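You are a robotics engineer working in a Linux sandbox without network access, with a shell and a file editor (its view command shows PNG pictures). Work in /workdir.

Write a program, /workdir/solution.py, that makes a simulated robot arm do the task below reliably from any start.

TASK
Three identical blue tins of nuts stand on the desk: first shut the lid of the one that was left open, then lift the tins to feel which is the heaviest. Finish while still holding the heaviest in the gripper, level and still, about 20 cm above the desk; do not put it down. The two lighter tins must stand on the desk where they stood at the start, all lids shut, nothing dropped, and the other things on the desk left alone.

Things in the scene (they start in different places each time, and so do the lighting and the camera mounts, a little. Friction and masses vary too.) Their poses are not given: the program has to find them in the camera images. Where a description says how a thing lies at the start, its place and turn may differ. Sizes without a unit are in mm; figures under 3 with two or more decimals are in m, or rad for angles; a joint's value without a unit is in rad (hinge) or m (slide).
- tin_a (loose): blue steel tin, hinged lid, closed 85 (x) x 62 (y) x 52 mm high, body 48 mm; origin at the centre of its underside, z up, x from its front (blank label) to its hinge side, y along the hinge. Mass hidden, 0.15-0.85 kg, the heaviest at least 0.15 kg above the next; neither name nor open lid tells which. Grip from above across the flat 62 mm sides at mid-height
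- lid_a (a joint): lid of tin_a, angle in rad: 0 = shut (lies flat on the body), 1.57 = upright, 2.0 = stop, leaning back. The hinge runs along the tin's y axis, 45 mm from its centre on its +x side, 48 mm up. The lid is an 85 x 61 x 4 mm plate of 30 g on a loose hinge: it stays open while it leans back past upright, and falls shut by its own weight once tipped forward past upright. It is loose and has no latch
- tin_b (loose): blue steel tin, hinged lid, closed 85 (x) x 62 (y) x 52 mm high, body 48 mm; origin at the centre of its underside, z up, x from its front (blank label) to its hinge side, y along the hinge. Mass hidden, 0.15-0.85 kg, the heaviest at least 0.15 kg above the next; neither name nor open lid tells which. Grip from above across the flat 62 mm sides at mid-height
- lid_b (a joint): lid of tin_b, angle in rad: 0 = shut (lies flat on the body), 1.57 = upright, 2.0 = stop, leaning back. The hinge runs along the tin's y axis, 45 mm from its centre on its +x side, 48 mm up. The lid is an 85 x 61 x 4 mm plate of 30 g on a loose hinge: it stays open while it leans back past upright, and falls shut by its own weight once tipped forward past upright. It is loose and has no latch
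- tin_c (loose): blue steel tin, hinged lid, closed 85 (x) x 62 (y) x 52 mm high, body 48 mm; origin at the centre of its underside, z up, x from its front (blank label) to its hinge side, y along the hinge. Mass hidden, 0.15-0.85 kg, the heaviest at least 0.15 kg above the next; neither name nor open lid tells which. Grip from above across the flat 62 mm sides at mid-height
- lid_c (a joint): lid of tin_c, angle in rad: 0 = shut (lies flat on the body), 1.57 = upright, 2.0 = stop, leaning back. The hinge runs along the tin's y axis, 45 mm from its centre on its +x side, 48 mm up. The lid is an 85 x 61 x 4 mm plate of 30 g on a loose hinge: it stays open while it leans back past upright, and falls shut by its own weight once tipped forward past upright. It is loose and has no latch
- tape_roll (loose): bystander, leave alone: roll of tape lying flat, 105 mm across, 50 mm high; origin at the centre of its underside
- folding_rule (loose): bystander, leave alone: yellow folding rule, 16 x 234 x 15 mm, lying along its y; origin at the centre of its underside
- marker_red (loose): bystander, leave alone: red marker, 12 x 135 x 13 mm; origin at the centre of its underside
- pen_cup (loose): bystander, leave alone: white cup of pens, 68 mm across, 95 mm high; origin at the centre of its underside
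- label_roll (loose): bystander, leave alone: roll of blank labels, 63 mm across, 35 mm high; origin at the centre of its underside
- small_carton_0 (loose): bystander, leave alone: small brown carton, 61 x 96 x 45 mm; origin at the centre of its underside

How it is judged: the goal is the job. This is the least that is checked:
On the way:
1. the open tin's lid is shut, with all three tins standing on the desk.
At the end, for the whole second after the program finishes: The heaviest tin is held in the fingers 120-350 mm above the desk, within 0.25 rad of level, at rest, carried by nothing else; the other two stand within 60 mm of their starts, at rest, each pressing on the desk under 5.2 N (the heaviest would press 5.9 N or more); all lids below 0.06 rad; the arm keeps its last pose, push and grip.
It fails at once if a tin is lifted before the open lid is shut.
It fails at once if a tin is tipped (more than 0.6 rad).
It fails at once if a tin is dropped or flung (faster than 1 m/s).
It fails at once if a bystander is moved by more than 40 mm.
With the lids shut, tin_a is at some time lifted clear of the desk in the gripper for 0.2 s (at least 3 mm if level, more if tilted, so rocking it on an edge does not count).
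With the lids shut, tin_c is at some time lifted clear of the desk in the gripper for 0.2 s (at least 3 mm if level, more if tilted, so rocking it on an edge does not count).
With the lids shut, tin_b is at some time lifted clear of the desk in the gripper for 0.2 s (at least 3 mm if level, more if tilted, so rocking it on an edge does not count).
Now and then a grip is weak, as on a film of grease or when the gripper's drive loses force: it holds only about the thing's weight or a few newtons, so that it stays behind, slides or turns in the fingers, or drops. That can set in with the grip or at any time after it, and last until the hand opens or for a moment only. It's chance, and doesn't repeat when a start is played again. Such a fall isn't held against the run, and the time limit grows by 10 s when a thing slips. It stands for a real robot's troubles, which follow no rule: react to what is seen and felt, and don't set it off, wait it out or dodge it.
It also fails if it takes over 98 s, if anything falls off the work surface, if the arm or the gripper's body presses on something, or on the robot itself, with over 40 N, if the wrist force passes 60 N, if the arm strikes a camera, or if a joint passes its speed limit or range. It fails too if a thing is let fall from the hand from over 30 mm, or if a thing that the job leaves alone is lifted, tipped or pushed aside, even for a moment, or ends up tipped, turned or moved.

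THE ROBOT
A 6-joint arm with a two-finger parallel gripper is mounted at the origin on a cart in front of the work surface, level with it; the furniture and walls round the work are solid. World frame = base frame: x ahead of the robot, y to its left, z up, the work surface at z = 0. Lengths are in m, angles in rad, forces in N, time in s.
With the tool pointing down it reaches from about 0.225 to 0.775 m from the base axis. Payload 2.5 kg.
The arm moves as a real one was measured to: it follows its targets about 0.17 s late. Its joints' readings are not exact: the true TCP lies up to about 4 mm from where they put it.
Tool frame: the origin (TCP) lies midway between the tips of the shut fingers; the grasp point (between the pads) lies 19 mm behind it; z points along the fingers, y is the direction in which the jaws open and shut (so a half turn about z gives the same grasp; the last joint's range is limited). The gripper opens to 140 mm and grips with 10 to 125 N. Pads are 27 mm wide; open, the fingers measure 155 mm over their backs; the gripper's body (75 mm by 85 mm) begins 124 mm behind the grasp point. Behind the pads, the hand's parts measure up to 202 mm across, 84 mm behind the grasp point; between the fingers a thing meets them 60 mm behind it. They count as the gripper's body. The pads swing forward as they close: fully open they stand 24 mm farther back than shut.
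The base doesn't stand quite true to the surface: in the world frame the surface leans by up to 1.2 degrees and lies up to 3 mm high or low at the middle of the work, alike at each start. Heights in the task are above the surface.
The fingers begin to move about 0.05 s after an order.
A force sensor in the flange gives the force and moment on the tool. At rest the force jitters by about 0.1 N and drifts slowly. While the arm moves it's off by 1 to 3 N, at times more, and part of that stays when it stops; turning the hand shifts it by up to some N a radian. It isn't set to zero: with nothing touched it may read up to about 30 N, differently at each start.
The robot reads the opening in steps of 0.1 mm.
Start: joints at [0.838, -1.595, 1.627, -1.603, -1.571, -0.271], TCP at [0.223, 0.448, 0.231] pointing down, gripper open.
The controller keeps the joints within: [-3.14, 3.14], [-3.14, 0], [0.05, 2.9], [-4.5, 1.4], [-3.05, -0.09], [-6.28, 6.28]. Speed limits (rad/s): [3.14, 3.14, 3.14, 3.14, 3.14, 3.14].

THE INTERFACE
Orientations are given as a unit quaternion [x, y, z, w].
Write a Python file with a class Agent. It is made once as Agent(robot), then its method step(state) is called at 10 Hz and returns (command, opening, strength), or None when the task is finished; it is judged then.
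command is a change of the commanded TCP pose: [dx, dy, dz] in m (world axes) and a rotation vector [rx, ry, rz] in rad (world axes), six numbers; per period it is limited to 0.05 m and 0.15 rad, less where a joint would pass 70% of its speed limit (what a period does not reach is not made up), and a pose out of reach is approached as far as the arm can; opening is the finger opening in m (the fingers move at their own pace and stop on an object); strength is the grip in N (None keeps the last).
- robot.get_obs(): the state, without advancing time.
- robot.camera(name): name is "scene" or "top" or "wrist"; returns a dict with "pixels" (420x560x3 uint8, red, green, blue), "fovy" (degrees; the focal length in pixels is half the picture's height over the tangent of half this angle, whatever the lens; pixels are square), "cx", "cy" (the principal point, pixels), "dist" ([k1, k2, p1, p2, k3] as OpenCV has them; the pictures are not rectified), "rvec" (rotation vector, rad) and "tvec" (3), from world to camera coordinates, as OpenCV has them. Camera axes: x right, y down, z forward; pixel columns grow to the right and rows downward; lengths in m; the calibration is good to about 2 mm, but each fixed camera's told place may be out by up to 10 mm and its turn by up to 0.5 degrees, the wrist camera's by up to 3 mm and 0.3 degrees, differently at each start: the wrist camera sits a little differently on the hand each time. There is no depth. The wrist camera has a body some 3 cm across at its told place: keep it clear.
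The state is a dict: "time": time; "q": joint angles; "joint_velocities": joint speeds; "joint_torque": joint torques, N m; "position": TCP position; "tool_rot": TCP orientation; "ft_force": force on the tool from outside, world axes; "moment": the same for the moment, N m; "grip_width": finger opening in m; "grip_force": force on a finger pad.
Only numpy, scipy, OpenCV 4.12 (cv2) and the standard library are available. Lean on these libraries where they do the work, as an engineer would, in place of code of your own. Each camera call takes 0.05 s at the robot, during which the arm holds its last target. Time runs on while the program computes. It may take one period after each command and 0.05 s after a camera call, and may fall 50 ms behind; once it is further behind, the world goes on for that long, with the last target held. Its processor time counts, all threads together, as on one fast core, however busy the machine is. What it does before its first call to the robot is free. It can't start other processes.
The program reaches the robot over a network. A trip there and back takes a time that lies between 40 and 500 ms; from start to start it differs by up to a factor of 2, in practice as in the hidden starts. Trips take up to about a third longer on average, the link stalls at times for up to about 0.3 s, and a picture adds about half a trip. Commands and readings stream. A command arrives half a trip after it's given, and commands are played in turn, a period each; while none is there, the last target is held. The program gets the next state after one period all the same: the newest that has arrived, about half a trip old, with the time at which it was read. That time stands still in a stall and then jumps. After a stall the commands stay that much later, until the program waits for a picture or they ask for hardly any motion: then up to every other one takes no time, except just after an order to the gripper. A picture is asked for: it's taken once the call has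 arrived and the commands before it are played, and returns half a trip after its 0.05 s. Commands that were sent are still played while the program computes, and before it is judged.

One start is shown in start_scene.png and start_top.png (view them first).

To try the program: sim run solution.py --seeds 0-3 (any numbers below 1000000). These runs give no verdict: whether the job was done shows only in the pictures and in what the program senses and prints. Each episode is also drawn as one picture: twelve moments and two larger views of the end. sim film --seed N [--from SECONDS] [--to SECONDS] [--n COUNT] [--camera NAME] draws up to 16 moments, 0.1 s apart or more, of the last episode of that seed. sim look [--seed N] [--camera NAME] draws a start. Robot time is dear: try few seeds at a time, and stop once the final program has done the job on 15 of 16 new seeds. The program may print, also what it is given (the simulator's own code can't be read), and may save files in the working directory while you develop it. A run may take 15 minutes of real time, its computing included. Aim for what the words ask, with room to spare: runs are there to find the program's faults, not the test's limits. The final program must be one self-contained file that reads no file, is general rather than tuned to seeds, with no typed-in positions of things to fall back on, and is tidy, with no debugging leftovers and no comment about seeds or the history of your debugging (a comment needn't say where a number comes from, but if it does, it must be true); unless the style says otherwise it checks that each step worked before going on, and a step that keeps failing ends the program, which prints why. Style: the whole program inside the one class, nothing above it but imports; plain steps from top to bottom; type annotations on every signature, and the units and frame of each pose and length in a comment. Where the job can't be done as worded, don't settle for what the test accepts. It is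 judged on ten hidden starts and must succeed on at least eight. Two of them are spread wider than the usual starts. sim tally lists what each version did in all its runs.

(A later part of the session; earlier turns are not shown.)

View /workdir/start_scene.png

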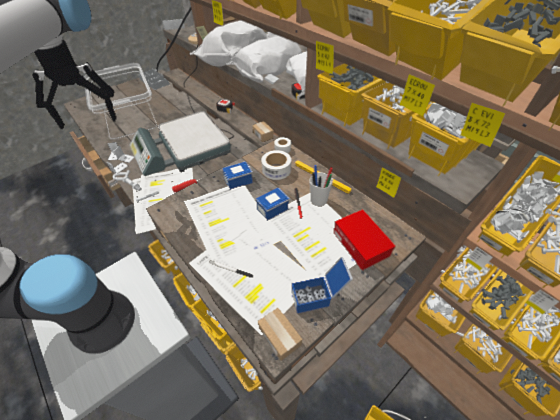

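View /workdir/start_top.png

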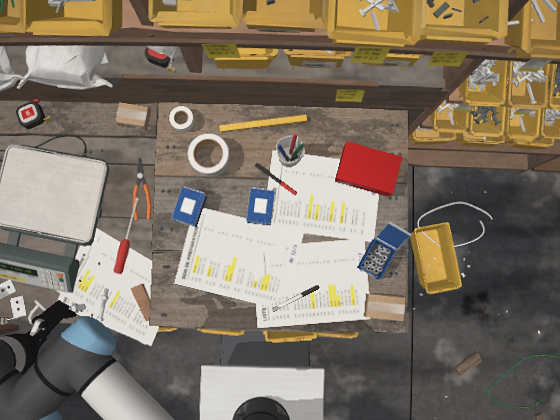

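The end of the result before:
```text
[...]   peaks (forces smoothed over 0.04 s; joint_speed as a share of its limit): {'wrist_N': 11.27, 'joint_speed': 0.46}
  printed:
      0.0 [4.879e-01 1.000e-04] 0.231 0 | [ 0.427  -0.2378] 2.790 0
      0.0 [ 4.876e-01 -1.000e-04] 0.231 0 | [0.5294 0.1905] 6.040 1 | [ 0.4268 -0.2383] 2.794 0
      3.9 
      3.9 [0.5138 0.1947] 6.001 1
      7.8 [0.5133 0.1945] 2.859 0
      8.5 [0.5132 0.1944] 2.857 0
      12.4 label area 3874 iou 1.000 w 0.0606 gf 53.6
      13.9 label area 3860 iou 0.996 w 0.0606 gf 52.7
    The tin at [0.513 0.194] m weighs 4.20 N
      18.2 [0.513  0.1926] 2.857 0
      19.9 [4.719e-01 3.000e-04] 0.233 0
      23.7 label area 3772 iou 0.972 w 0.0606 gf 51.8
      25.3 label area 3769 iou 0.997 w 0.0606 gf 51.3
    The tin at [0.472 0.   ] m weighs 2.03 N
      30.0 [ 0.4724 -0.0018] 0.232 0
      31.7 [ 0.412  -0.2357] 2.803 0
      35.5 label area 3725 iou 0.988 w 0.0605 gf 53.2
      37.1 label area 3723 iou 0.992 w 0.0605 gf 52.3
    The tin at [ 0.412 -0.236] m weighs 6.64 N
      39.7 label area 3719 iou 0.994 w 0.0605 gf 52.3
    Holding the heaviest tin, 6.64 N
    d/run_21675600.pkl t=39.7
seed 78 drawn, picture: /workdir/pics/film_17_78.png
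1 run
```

```bash
cd /workdir; sim run solution.py --seeds 1000-1007
```

```text
seed 1000: ran (52.83 s, 0.37 s of it while the program computed)
  peaks (forces smoothed over 0.04 s; joint_speed as a share of its limit): {'wrist_N': 10.81, 'joint_speed': 0.47}
  printed:
    The tin at [0.486 0.215] m weighs 3.44 N
    The tin at [ 0.488 -0.024] m weighs 6.72 N
    The tin at [ 0.466 -0.198] m weighs 1.81 N
    Holding the heaviest tin, 6.71 N
seed 1001: ran (40.47 s, 0.48 s of it while the program computed)
  peaks (forces smoothed over 0.04 s; joint_speed as a share of its limit): {'wrist_N': 13.6, 'joint_speed': 0.55}
  printed:
    The tin at [ 0.43  -0.205] m weighs 3.68 N
    The tin at [ 0.431 -0.023] m weighs 1.85 N
    The tin at [0.464 0.24 ] m weighs 6.64 N
    Holding the heaviest tin, 6.64 N
seed 1002: ran (56.36 s, 0.57 s of it while the program computed)
  peaks (forces smoothed over 0.04 s; joint_speed as a share of its limit): {'wrist_N': 10.7, 'joint_speed': 0.38}
  printed:
    The tin at [ 0.496 -0.08 ] m weighs 3.34 N
    The tin at [0.574 0.139] m weighs 6.28 N
    The tin at [ 0.401 -0.304] m weighs 1.72 N
    Holding the heaviest tin, 6.29 N
seed 1003: ran (55.98 s, 0.45 s of it while the program computed)
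  peaks (forces smoothed over 0.04 s; joint_speed as a share of its limit): {'wrist_N': 12.14, 'joint_speed': 0.43}
  printed:
    The tin at [ 0.446 -0.23 ] m weighs 3.89 N
    The tin at [0.476 0.028] m weighs 6.38 N
    The tin at [0.368 0.212] m weighs 1.75 N
    Holding the heaviest tin, 6.46 N
seed 1004: ran (51.84 s, 0.44 s of it while the program computed)
  peaks (forces smoothed over 0.04 s; joint_speed as a share of its limit): {'wrist_N': 12.32, 'joint_speed': 0.34}
  printed:
    The tin at [0.526 0.026] m weighs 4.12 N
    The tin at [0.435 0.181] m weighs 7.78 N
    The tin at [ 0.552 -0.178] m weighs 2.02 N
    Holding the heaviest tin, 7.82 N
seed 1005: ran (75.71 s, 0.37 s of it while the program computed)
  peaks (forces smoothed over 0.04 s; joint_speed as a share of its limit): {'wrist_N': 18.5, 'joint_speed': 0.34}
  printed:
    The tin at [0.546 0.102] m weighs 4.10 N
    The tin at [0.502 0.227] m weighs 8.11 N
    The tin at [ 0.491 -0.283] m weighs 1.72 N
    The heaviest tin slipped; taking it again
    Holding the heaviest tin, 8.11 N
seed 1006: ran (55.51 s, 0.4 s of it while the program computed)
  peaks (forces smoothed over 0.04 s; joint_speed as a share of its limit): {'wrist_N': 15.59, 'joint_speed': 0.44}
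  printed:
    The tin at [ 0.405 -0.196] m weighs 3.66 N
    The tin at [0.509 0.096] m weighs 6.20 N
    The tin at [0.416 0.238] m weighs 1.90 N
    Holding the heaviest tin, 6.21 N
seed 1007: ran (44.3 s, 0.47 s of it while the program computed)
  peaks (forces smoothed over 0.04 s; joint_speed as a share of its limit): {'wrist_N': 15.25, 'joint_speed': 0.37}
  printed:
    The tin at [0.555 0.053] m weighs 3.55 N
    The tin at [0.367 0.261] m weighs 1.88 N
    The tin at [ 0.411 -0.312] m weighs 7.40 N
    Holding the heaviest tin, 7.40 N
seed 1000 drawn, picture: /workdir/pics/film_25_1000.png
seed 1001 drawn, picture: /workdir/pics/film_25_1001.png
seed 1002 drawn, picture: /workdir/pics/film_25_1002.png
seed 1003 drawn, picture: /workdir/pics/film_25_1003.png
seed 1004 drawn, picture: /workdir/pics/film_25_1004.png
seed 1005 drawn, picture: /workdir/pics/film_25_1005.png
seed 1006 drawn, picture: /workdir/pics/film_25_1006.png
seed 1007 drawn, picture: /workdir/pics/film_25_1007.png
8 run
```

```bash
cd /workdir; python3 -c "
import cv2,numpy as np
im=[cv2.resize(cv2.imread(f'pics/film_25_{i}.png')[675:],None,fx=.75,fy=.75) for i in range(1000,1008)]
cv2.imwrite('m.png',np.vstack([np.hstack(im[i:i+2]) for i in range(0,8,2)]))"; sim film --seed 1005 --from 51 --to 67 --n 16 --camera wrist
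```

View /workdir/m.png

```text
picture: /workdir/pics/part_2_1005.png
```

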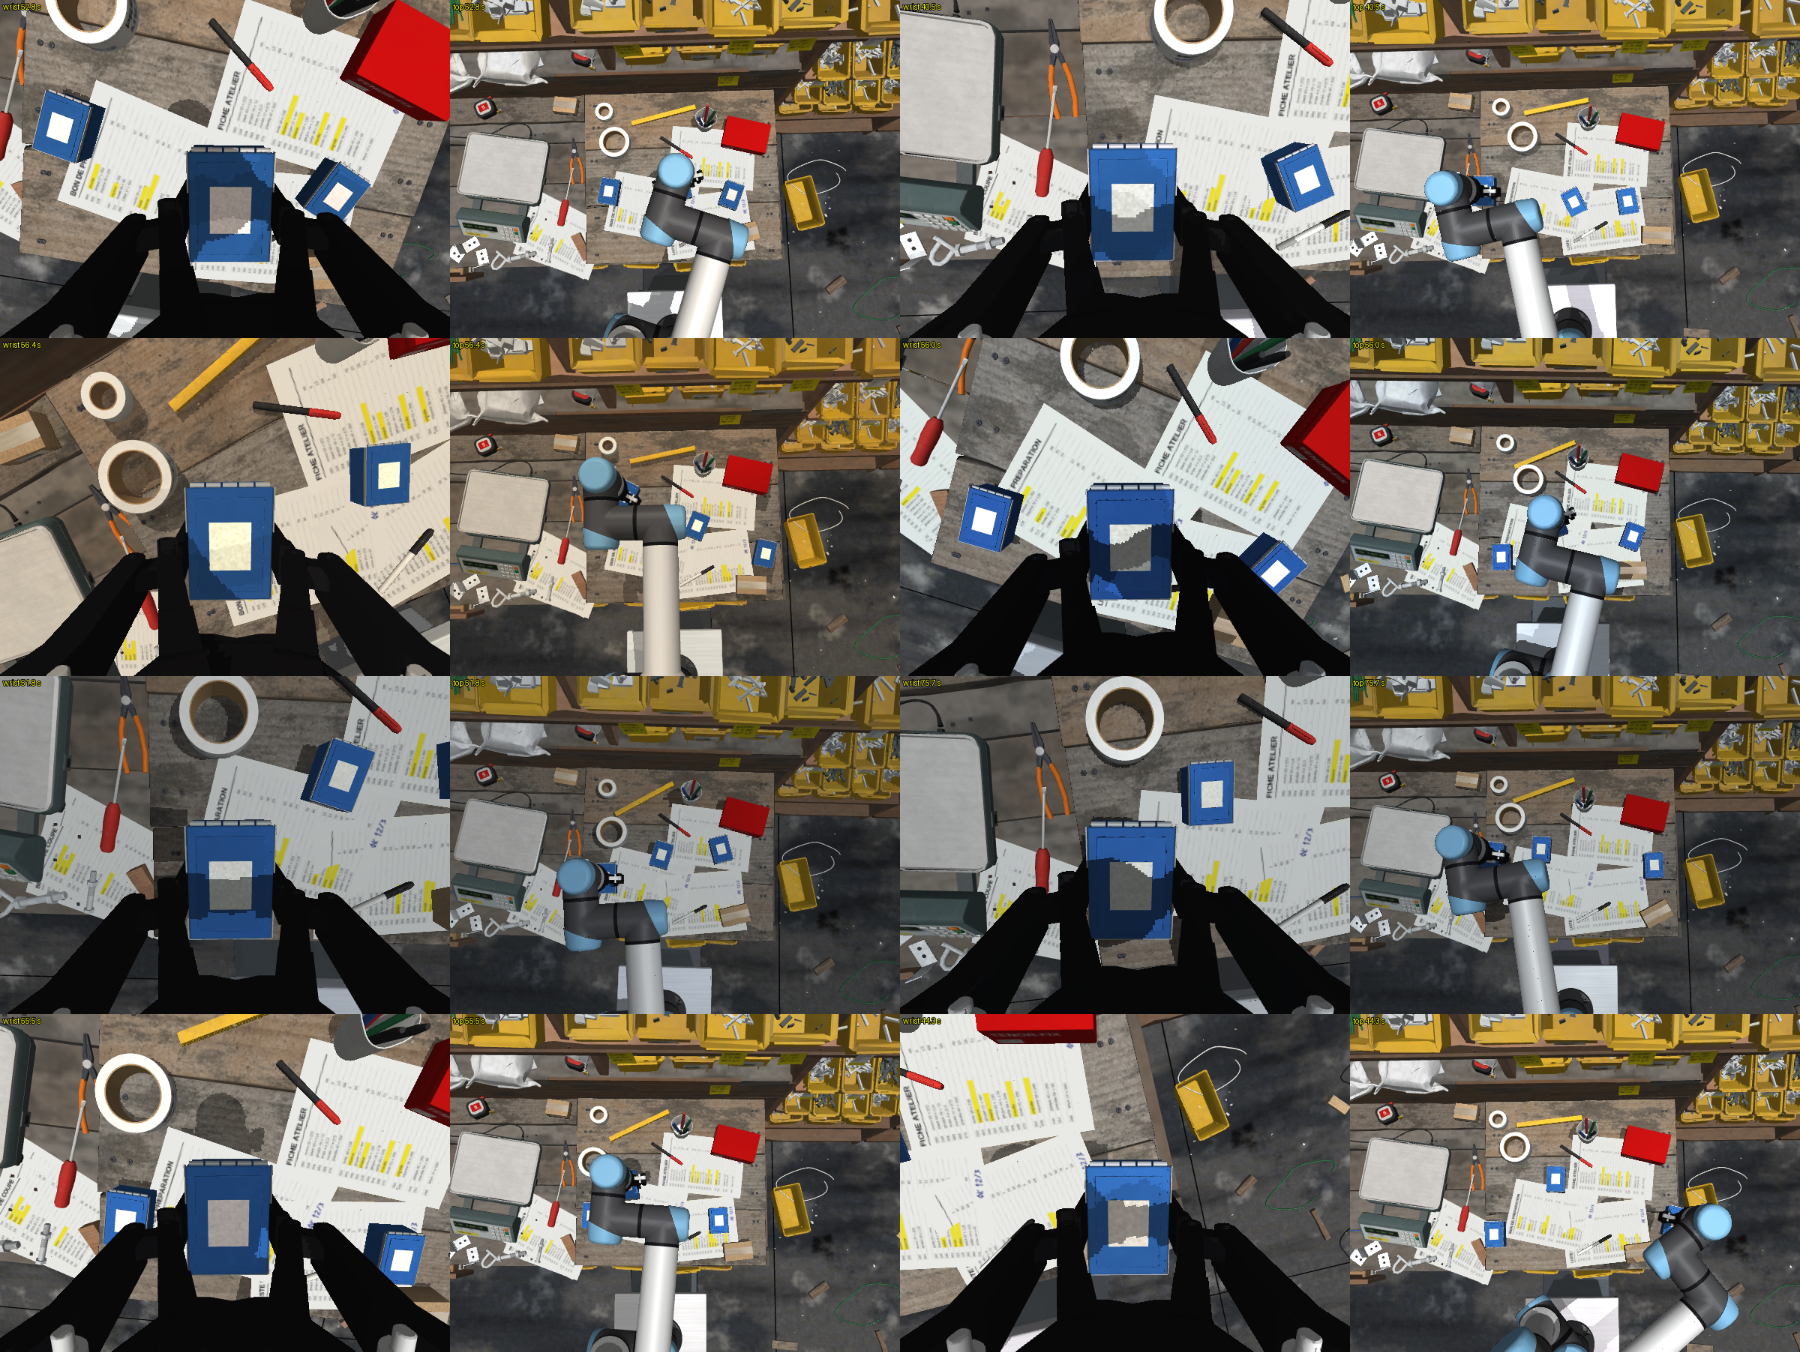

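View /workdir/pics/part_2_1005.png

```bash
cd /workdir; sim run solution.py --seeds 1008-1015
```

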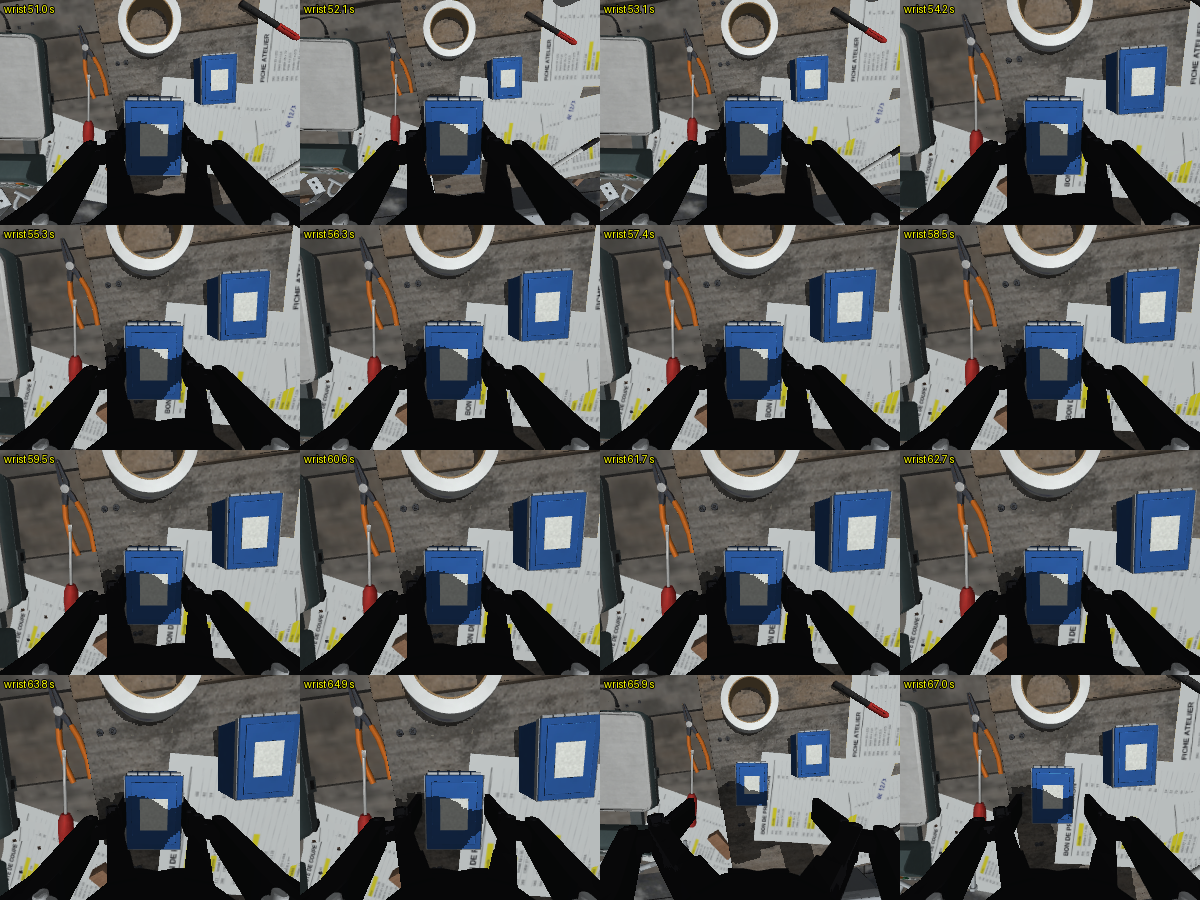

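```text
seed 1008: ran (39.95 s, 0.47 s of it while the program computed)
  peaks (forces smoothed over 0.04 s; joint_speed as a share of its limit): {'wrist_N': 14.31, 'joint_speed': 0.33}
  printed:
    The tin at [0.421 0.092] m weighs 3.57 N
    The tin at [0.367 0.244] m weighs 1.97 N
    The tin at [ 0.518 -0.239] m weighs 7.05 N
    Holding the heaviest tin, 7.05 N
seed 1009: ran (53.1 s, 0.32 s of it while the program computed)
  peaks (forces smoothed over 0.04 s; joint_speed as a share of its limit): {'wrist_N': 14.46, 'joint_speed': 0.41}
  printed:
    The tin at [0.601 0.124] m weighs 4.10 N
    The tin at [0.367 0.206] m weighs 7.43 N
    The tin at [ 0.515 -0.183] m weighs 1.73 N
    Holding the heaviest tin, 7.53 N
seed 1010: ran (54.27 s, 0.61 s of it while the program computed)
  peaks (forces smoothed over 0.04 s; joint_speed as a share of its limit): {'wrist_N': 11.22, 'joint_speed': 0.45}
  printed:
    The tin at [0.559 0.119] m weighs 3.93 N
    The tin at [0.403 0.201] m weighs 7.92 N
    The tin at [ 0.429 -0.253] m weighs 1.87 N
    Holding the heaviest tin, 7.95 N
seed 1011: ran (56.94 s, 0.4 s of it while the program computed)
  peaks (forces smoothed over 0.04 s; joint_speed as a share of its limit): {'wrist_N': 10.89, 'joint_speed': 0.54}
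  printed:
    The tin at [ 0.435 -0.054] m weighs 3.55 N
    The tin at [ 0.453 -0.181] m weighs 7.93 N
    The tin at [0.354 0.24 ] m weighs 1.60 N
    Holding the heaviest tin, 7.91 N
seed 1012: ran (54.41 s, 0.36 s of it while the program computed)
  peaks (forces smoothed over 0.04 s; joint_speed as a share of its limit): {'wrist_N': 13.17, 'joint_speed': 0.34}
  printed:
    The tin at [ 0.509 -0.143] m weighs 3.59 N
    The tin at [ 0.449 -0.004] m weighs 6.77 N
    The tin at [0.389 0.187] m weighs 1.74 N
    Holding the heaviest tin, 6.86 N
seed 1013: ran (40.43 s, 0.46 s of it while the program computed)
  peaks (forces smoothed over 0.04 s; joint_speed as a share of its limit): {'wrist_N': 20.27, 'joint_speed': 0.35}
  printed:
    The tin at [ 0.441 -0.198] m weighs 4.23 N
    The tin at [ 0.508 -0.099] m weighs 1.97 N
    The tin at [0.426 0.233] m weighs 7.94 N
    Holding the heaviest tin, 7.94 N
seed 1014: ran (60.18 s, 0.29 s of it while the program computed)
  peaks (forces smoothed over 0.04 s; joint_speed as a share of its limit): {'wrist_N': 12.87, 'joint_speed': 0.36}
  printed:
    The tin at [ 0.536 -0.215] m weighs 4.22 N
    The tin at [ 0.484 -0.021] m weighs 7.26 N
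    The tin at [0.589 0.228] m weighs 1.69 N
    The tin slipped as it was lifted
    Holding the heaviest tin, 7.33 N
seed 1015: ran (41.47 s, 0.64 s of it while the program computed)
  peaks (forces smoothed over 0.04 s; joint_speed as a share of its limit): {'wrist_N': 12.7, 'joint_speed': 0.38}
  printed:
    The tin at [ 0.527 -0.22 ] m weighs 3.85 N
    The tin at [ 0.52 -0.07] m weighs 1.91 N
    The tin at [0.568 0.19 ] m weighs 7.57 N
    Holding the heaviest tin, 7.57 N
seed 1008 drawn, picture: /workdir/pics/film_33_1008.png
seed 1009 drawn, picture: /workdir/pics/film_33_1009.png
seed 1010 drawn, picture: /workdir/pics/film_33_1010.png
seed 1011 drawn, picture: /workdir/pics/film_33_1011.png
seed 1012 drawn, picture: /workdir/pics/film_33_1012.png
seed 1013 drawn, picture: /workdir/pics/film_33_1013.png
seed 1014 drawn, picture: /workdir/pics/film_33_1014.png
seed 1015 drawn, picture: /workdir/pics/film_33_1015.png
8 run
```

```bash
cd /workdir; python3 -c "
import cv2,numpy as np
im=[cv2.resize(cv2.imread(f'pics/film_33_{i}.png')[675:],None,fx=.75,fy=.75) for i in range(1008,1016)]
cv2.imwrite('m.png',np.vstack([np.hstack(im[i:i+2]) for i in range(0,8,2)]))"
for s in $(seq 1000 1015); do sim look --seed $s --camera top; done | cut -d' ' -f2 > looks.txt
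python3 -c "
import cv2,numpy as np,glob
o=[]
for s,l in zip(range(1000,1016),open('looks.txt').read().split()):
    a=cv2.imread(l);b=cv2.resize(cv2.imread(glob.glob(f'pics/film_*_{s}.png')[0])[675:,600:],(560,420),interpolation=cv2.INTER_AREA)
    o.append(cv2.resize(cv2.addWeighted(a,.5,b,.5,0)[80:340,130:440],None,fx=1.5,fy=1.5))
cv2.imwrite('m2.png',np.vstack([np.hstack(o[i:i+4]) for i in range(0,16,4)]))"; sim tally; grep -n -i -E "seed|pickle|open\(" solution.py
```

View /workdir/m.png

View /workdir/m2.png

```text
version 1, probe.py: 1 runs, on seeds 0; peak wrist force 1 N, highest fall 0 mm, largest shift of a thing to be left alone 0 mm
version 2, dev.py: 2 runs, on seeds 0-1; peak wrist force 62 N, highest fall 0 mm, largest shift of a thing to be left alone 0 mm
version 3, dev.py: 4 runs, on seeds 0,2,6-7; peak wrist force 0 N, highest fall 0 mm, largest shift of a thing to be left alone 0 mm
version 4, dev.py: 4 runs, on seeds 0,2,6-7; peak wrist force 24 N, highest fall 0 mm, largest shift of a thing to be left alone 0 mm
version 5, dev2.py: 1 runs, on seeds 14; peak wrist force 14 N, highest fall 0 mm, largest shift of a thing to be left alone 0 mm
version 6, dev.py: 4 runs, on seeds 10,12,24,33; peak wrist force 24 N, highest fall 0 mm, largest shift of a thing to be left alone 0 mm
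version 7, dev.py: 1 runs, on seeds 78; peak wrist force 11 N, highest fall 0 mm, largest shift of a thing to be left alone 0 mm
version 8, solution.py as it stands: 16 runs, on seeds 1000-1015; peak wrist force 20 N, highest fall 0 mm, largest shift of a thing to be left alone 0 mm
```

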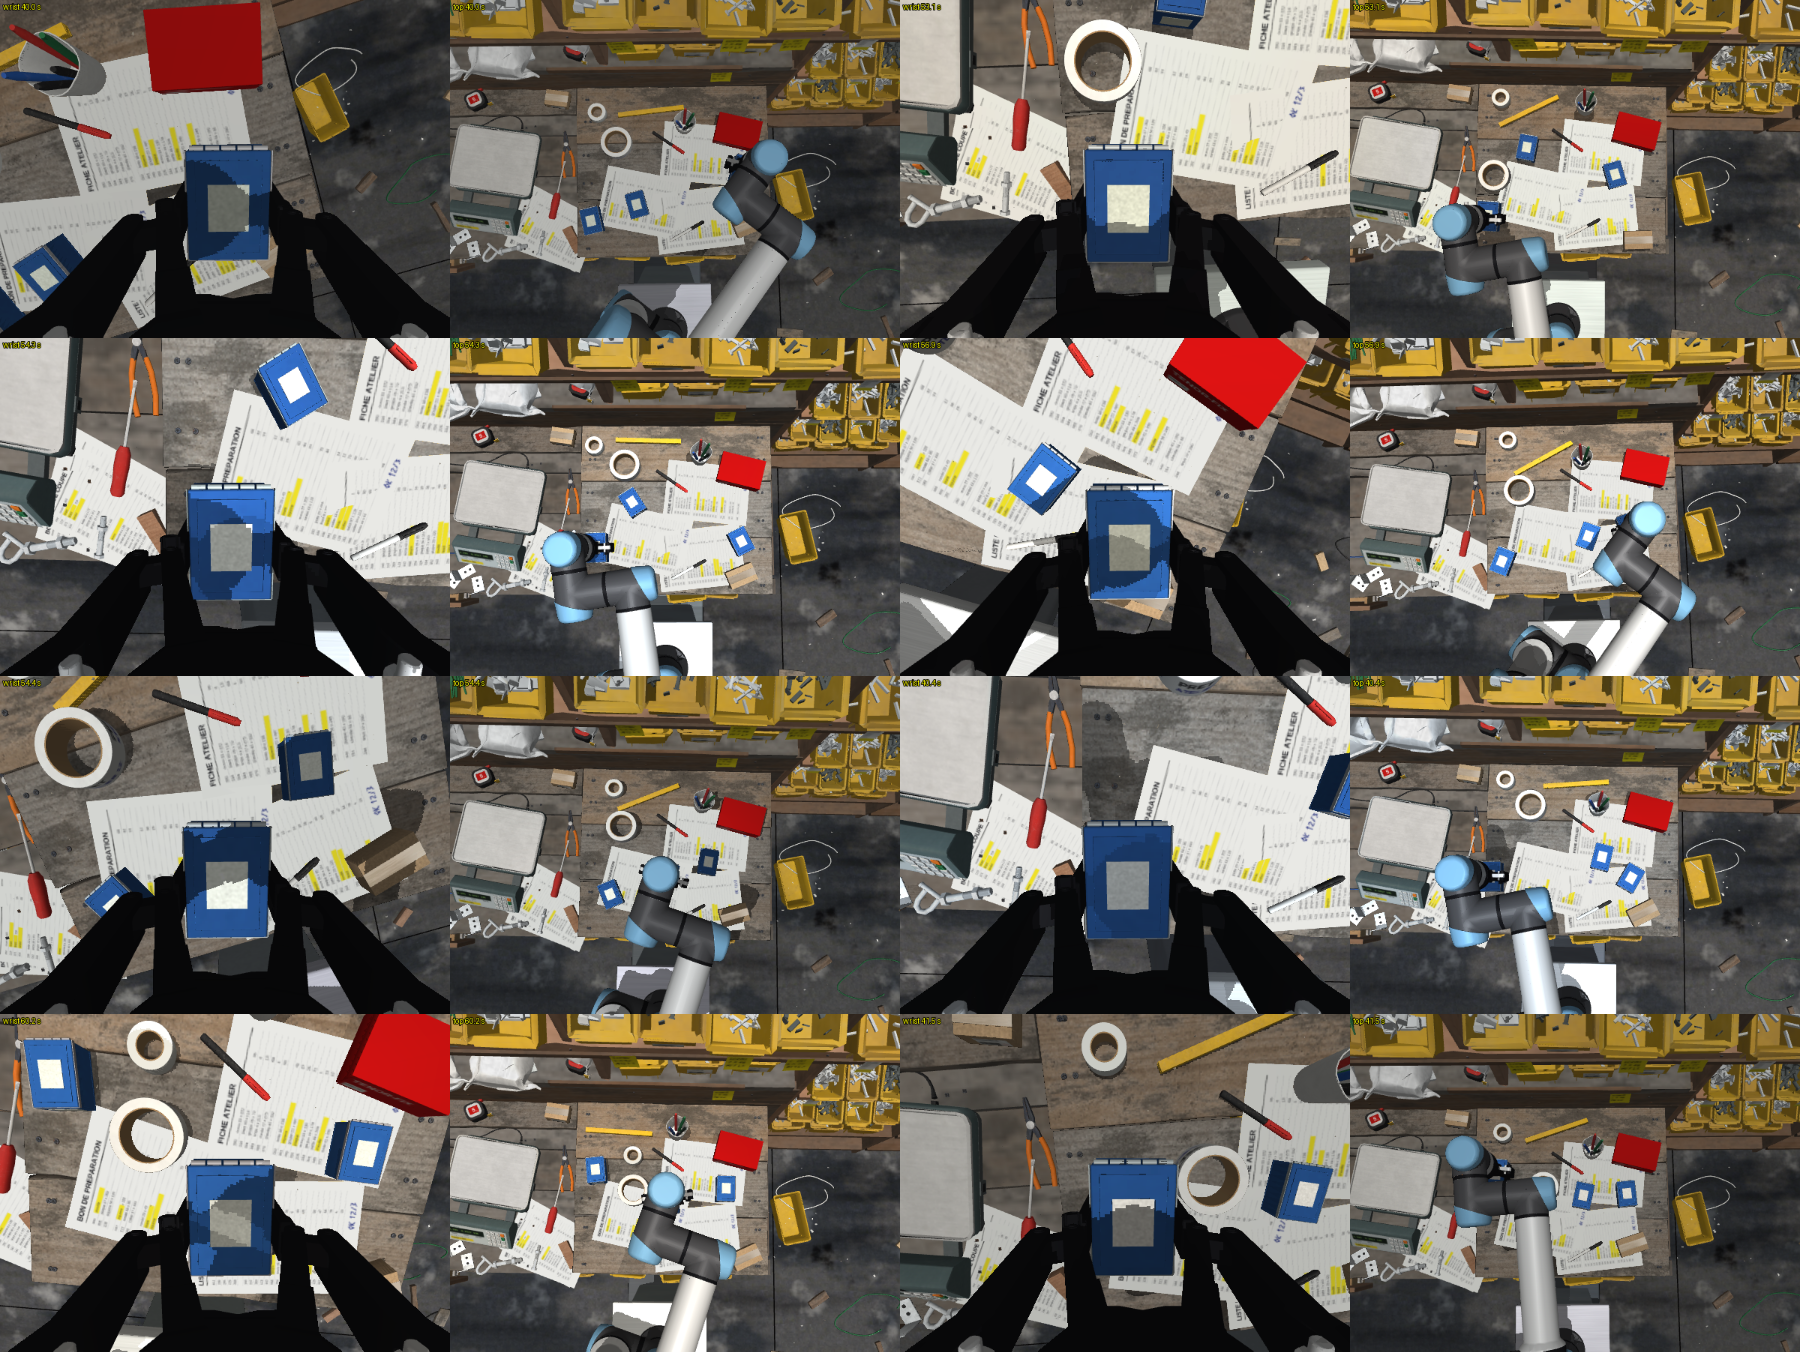

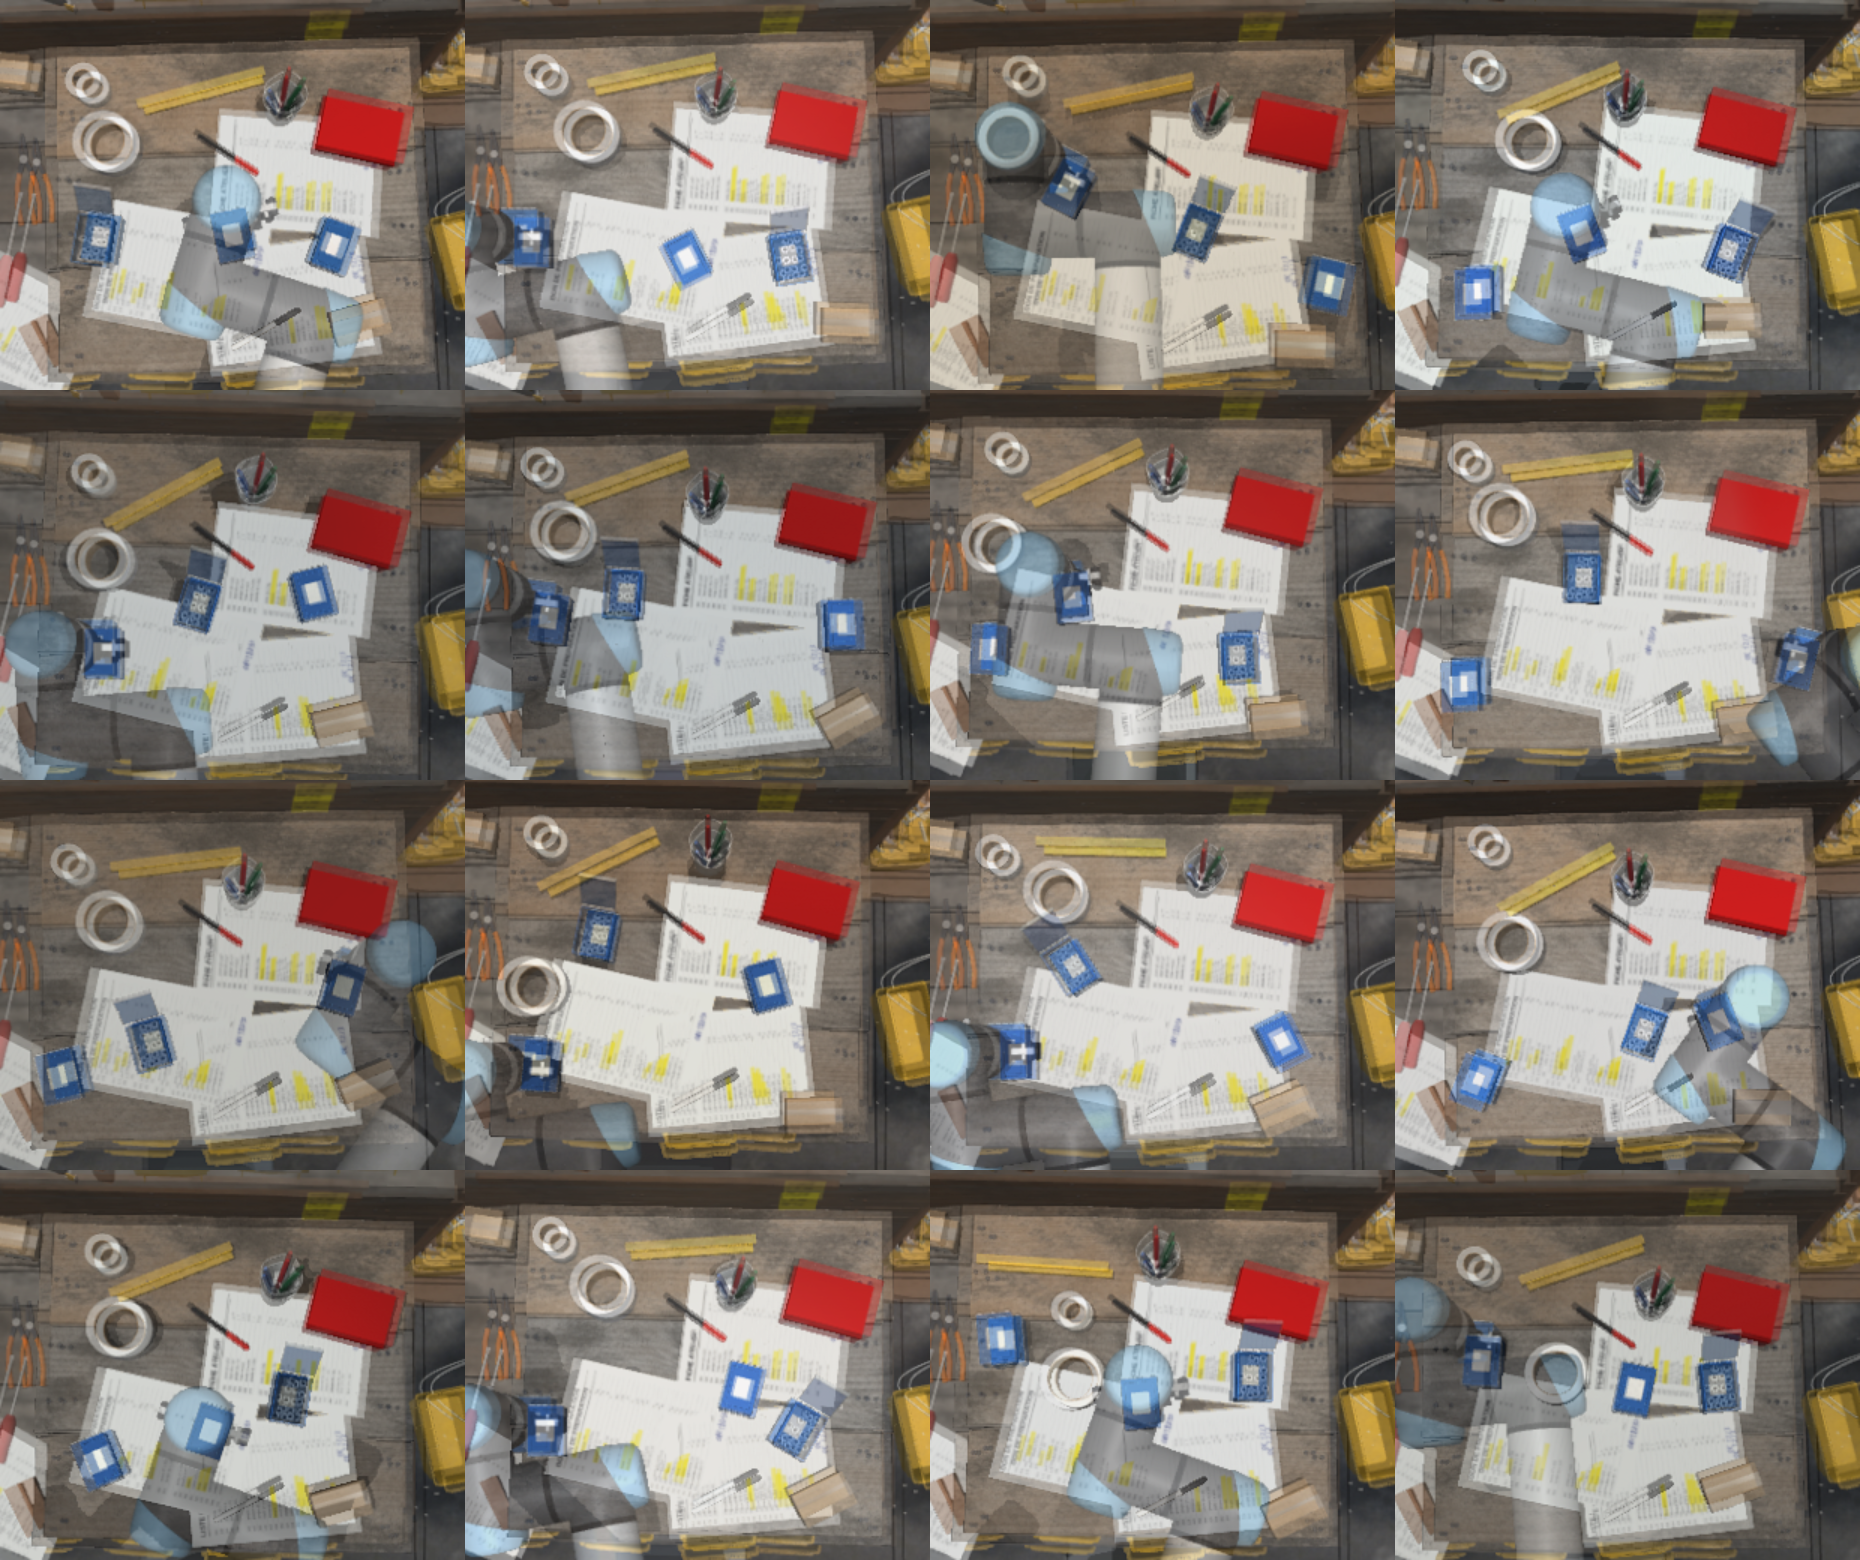

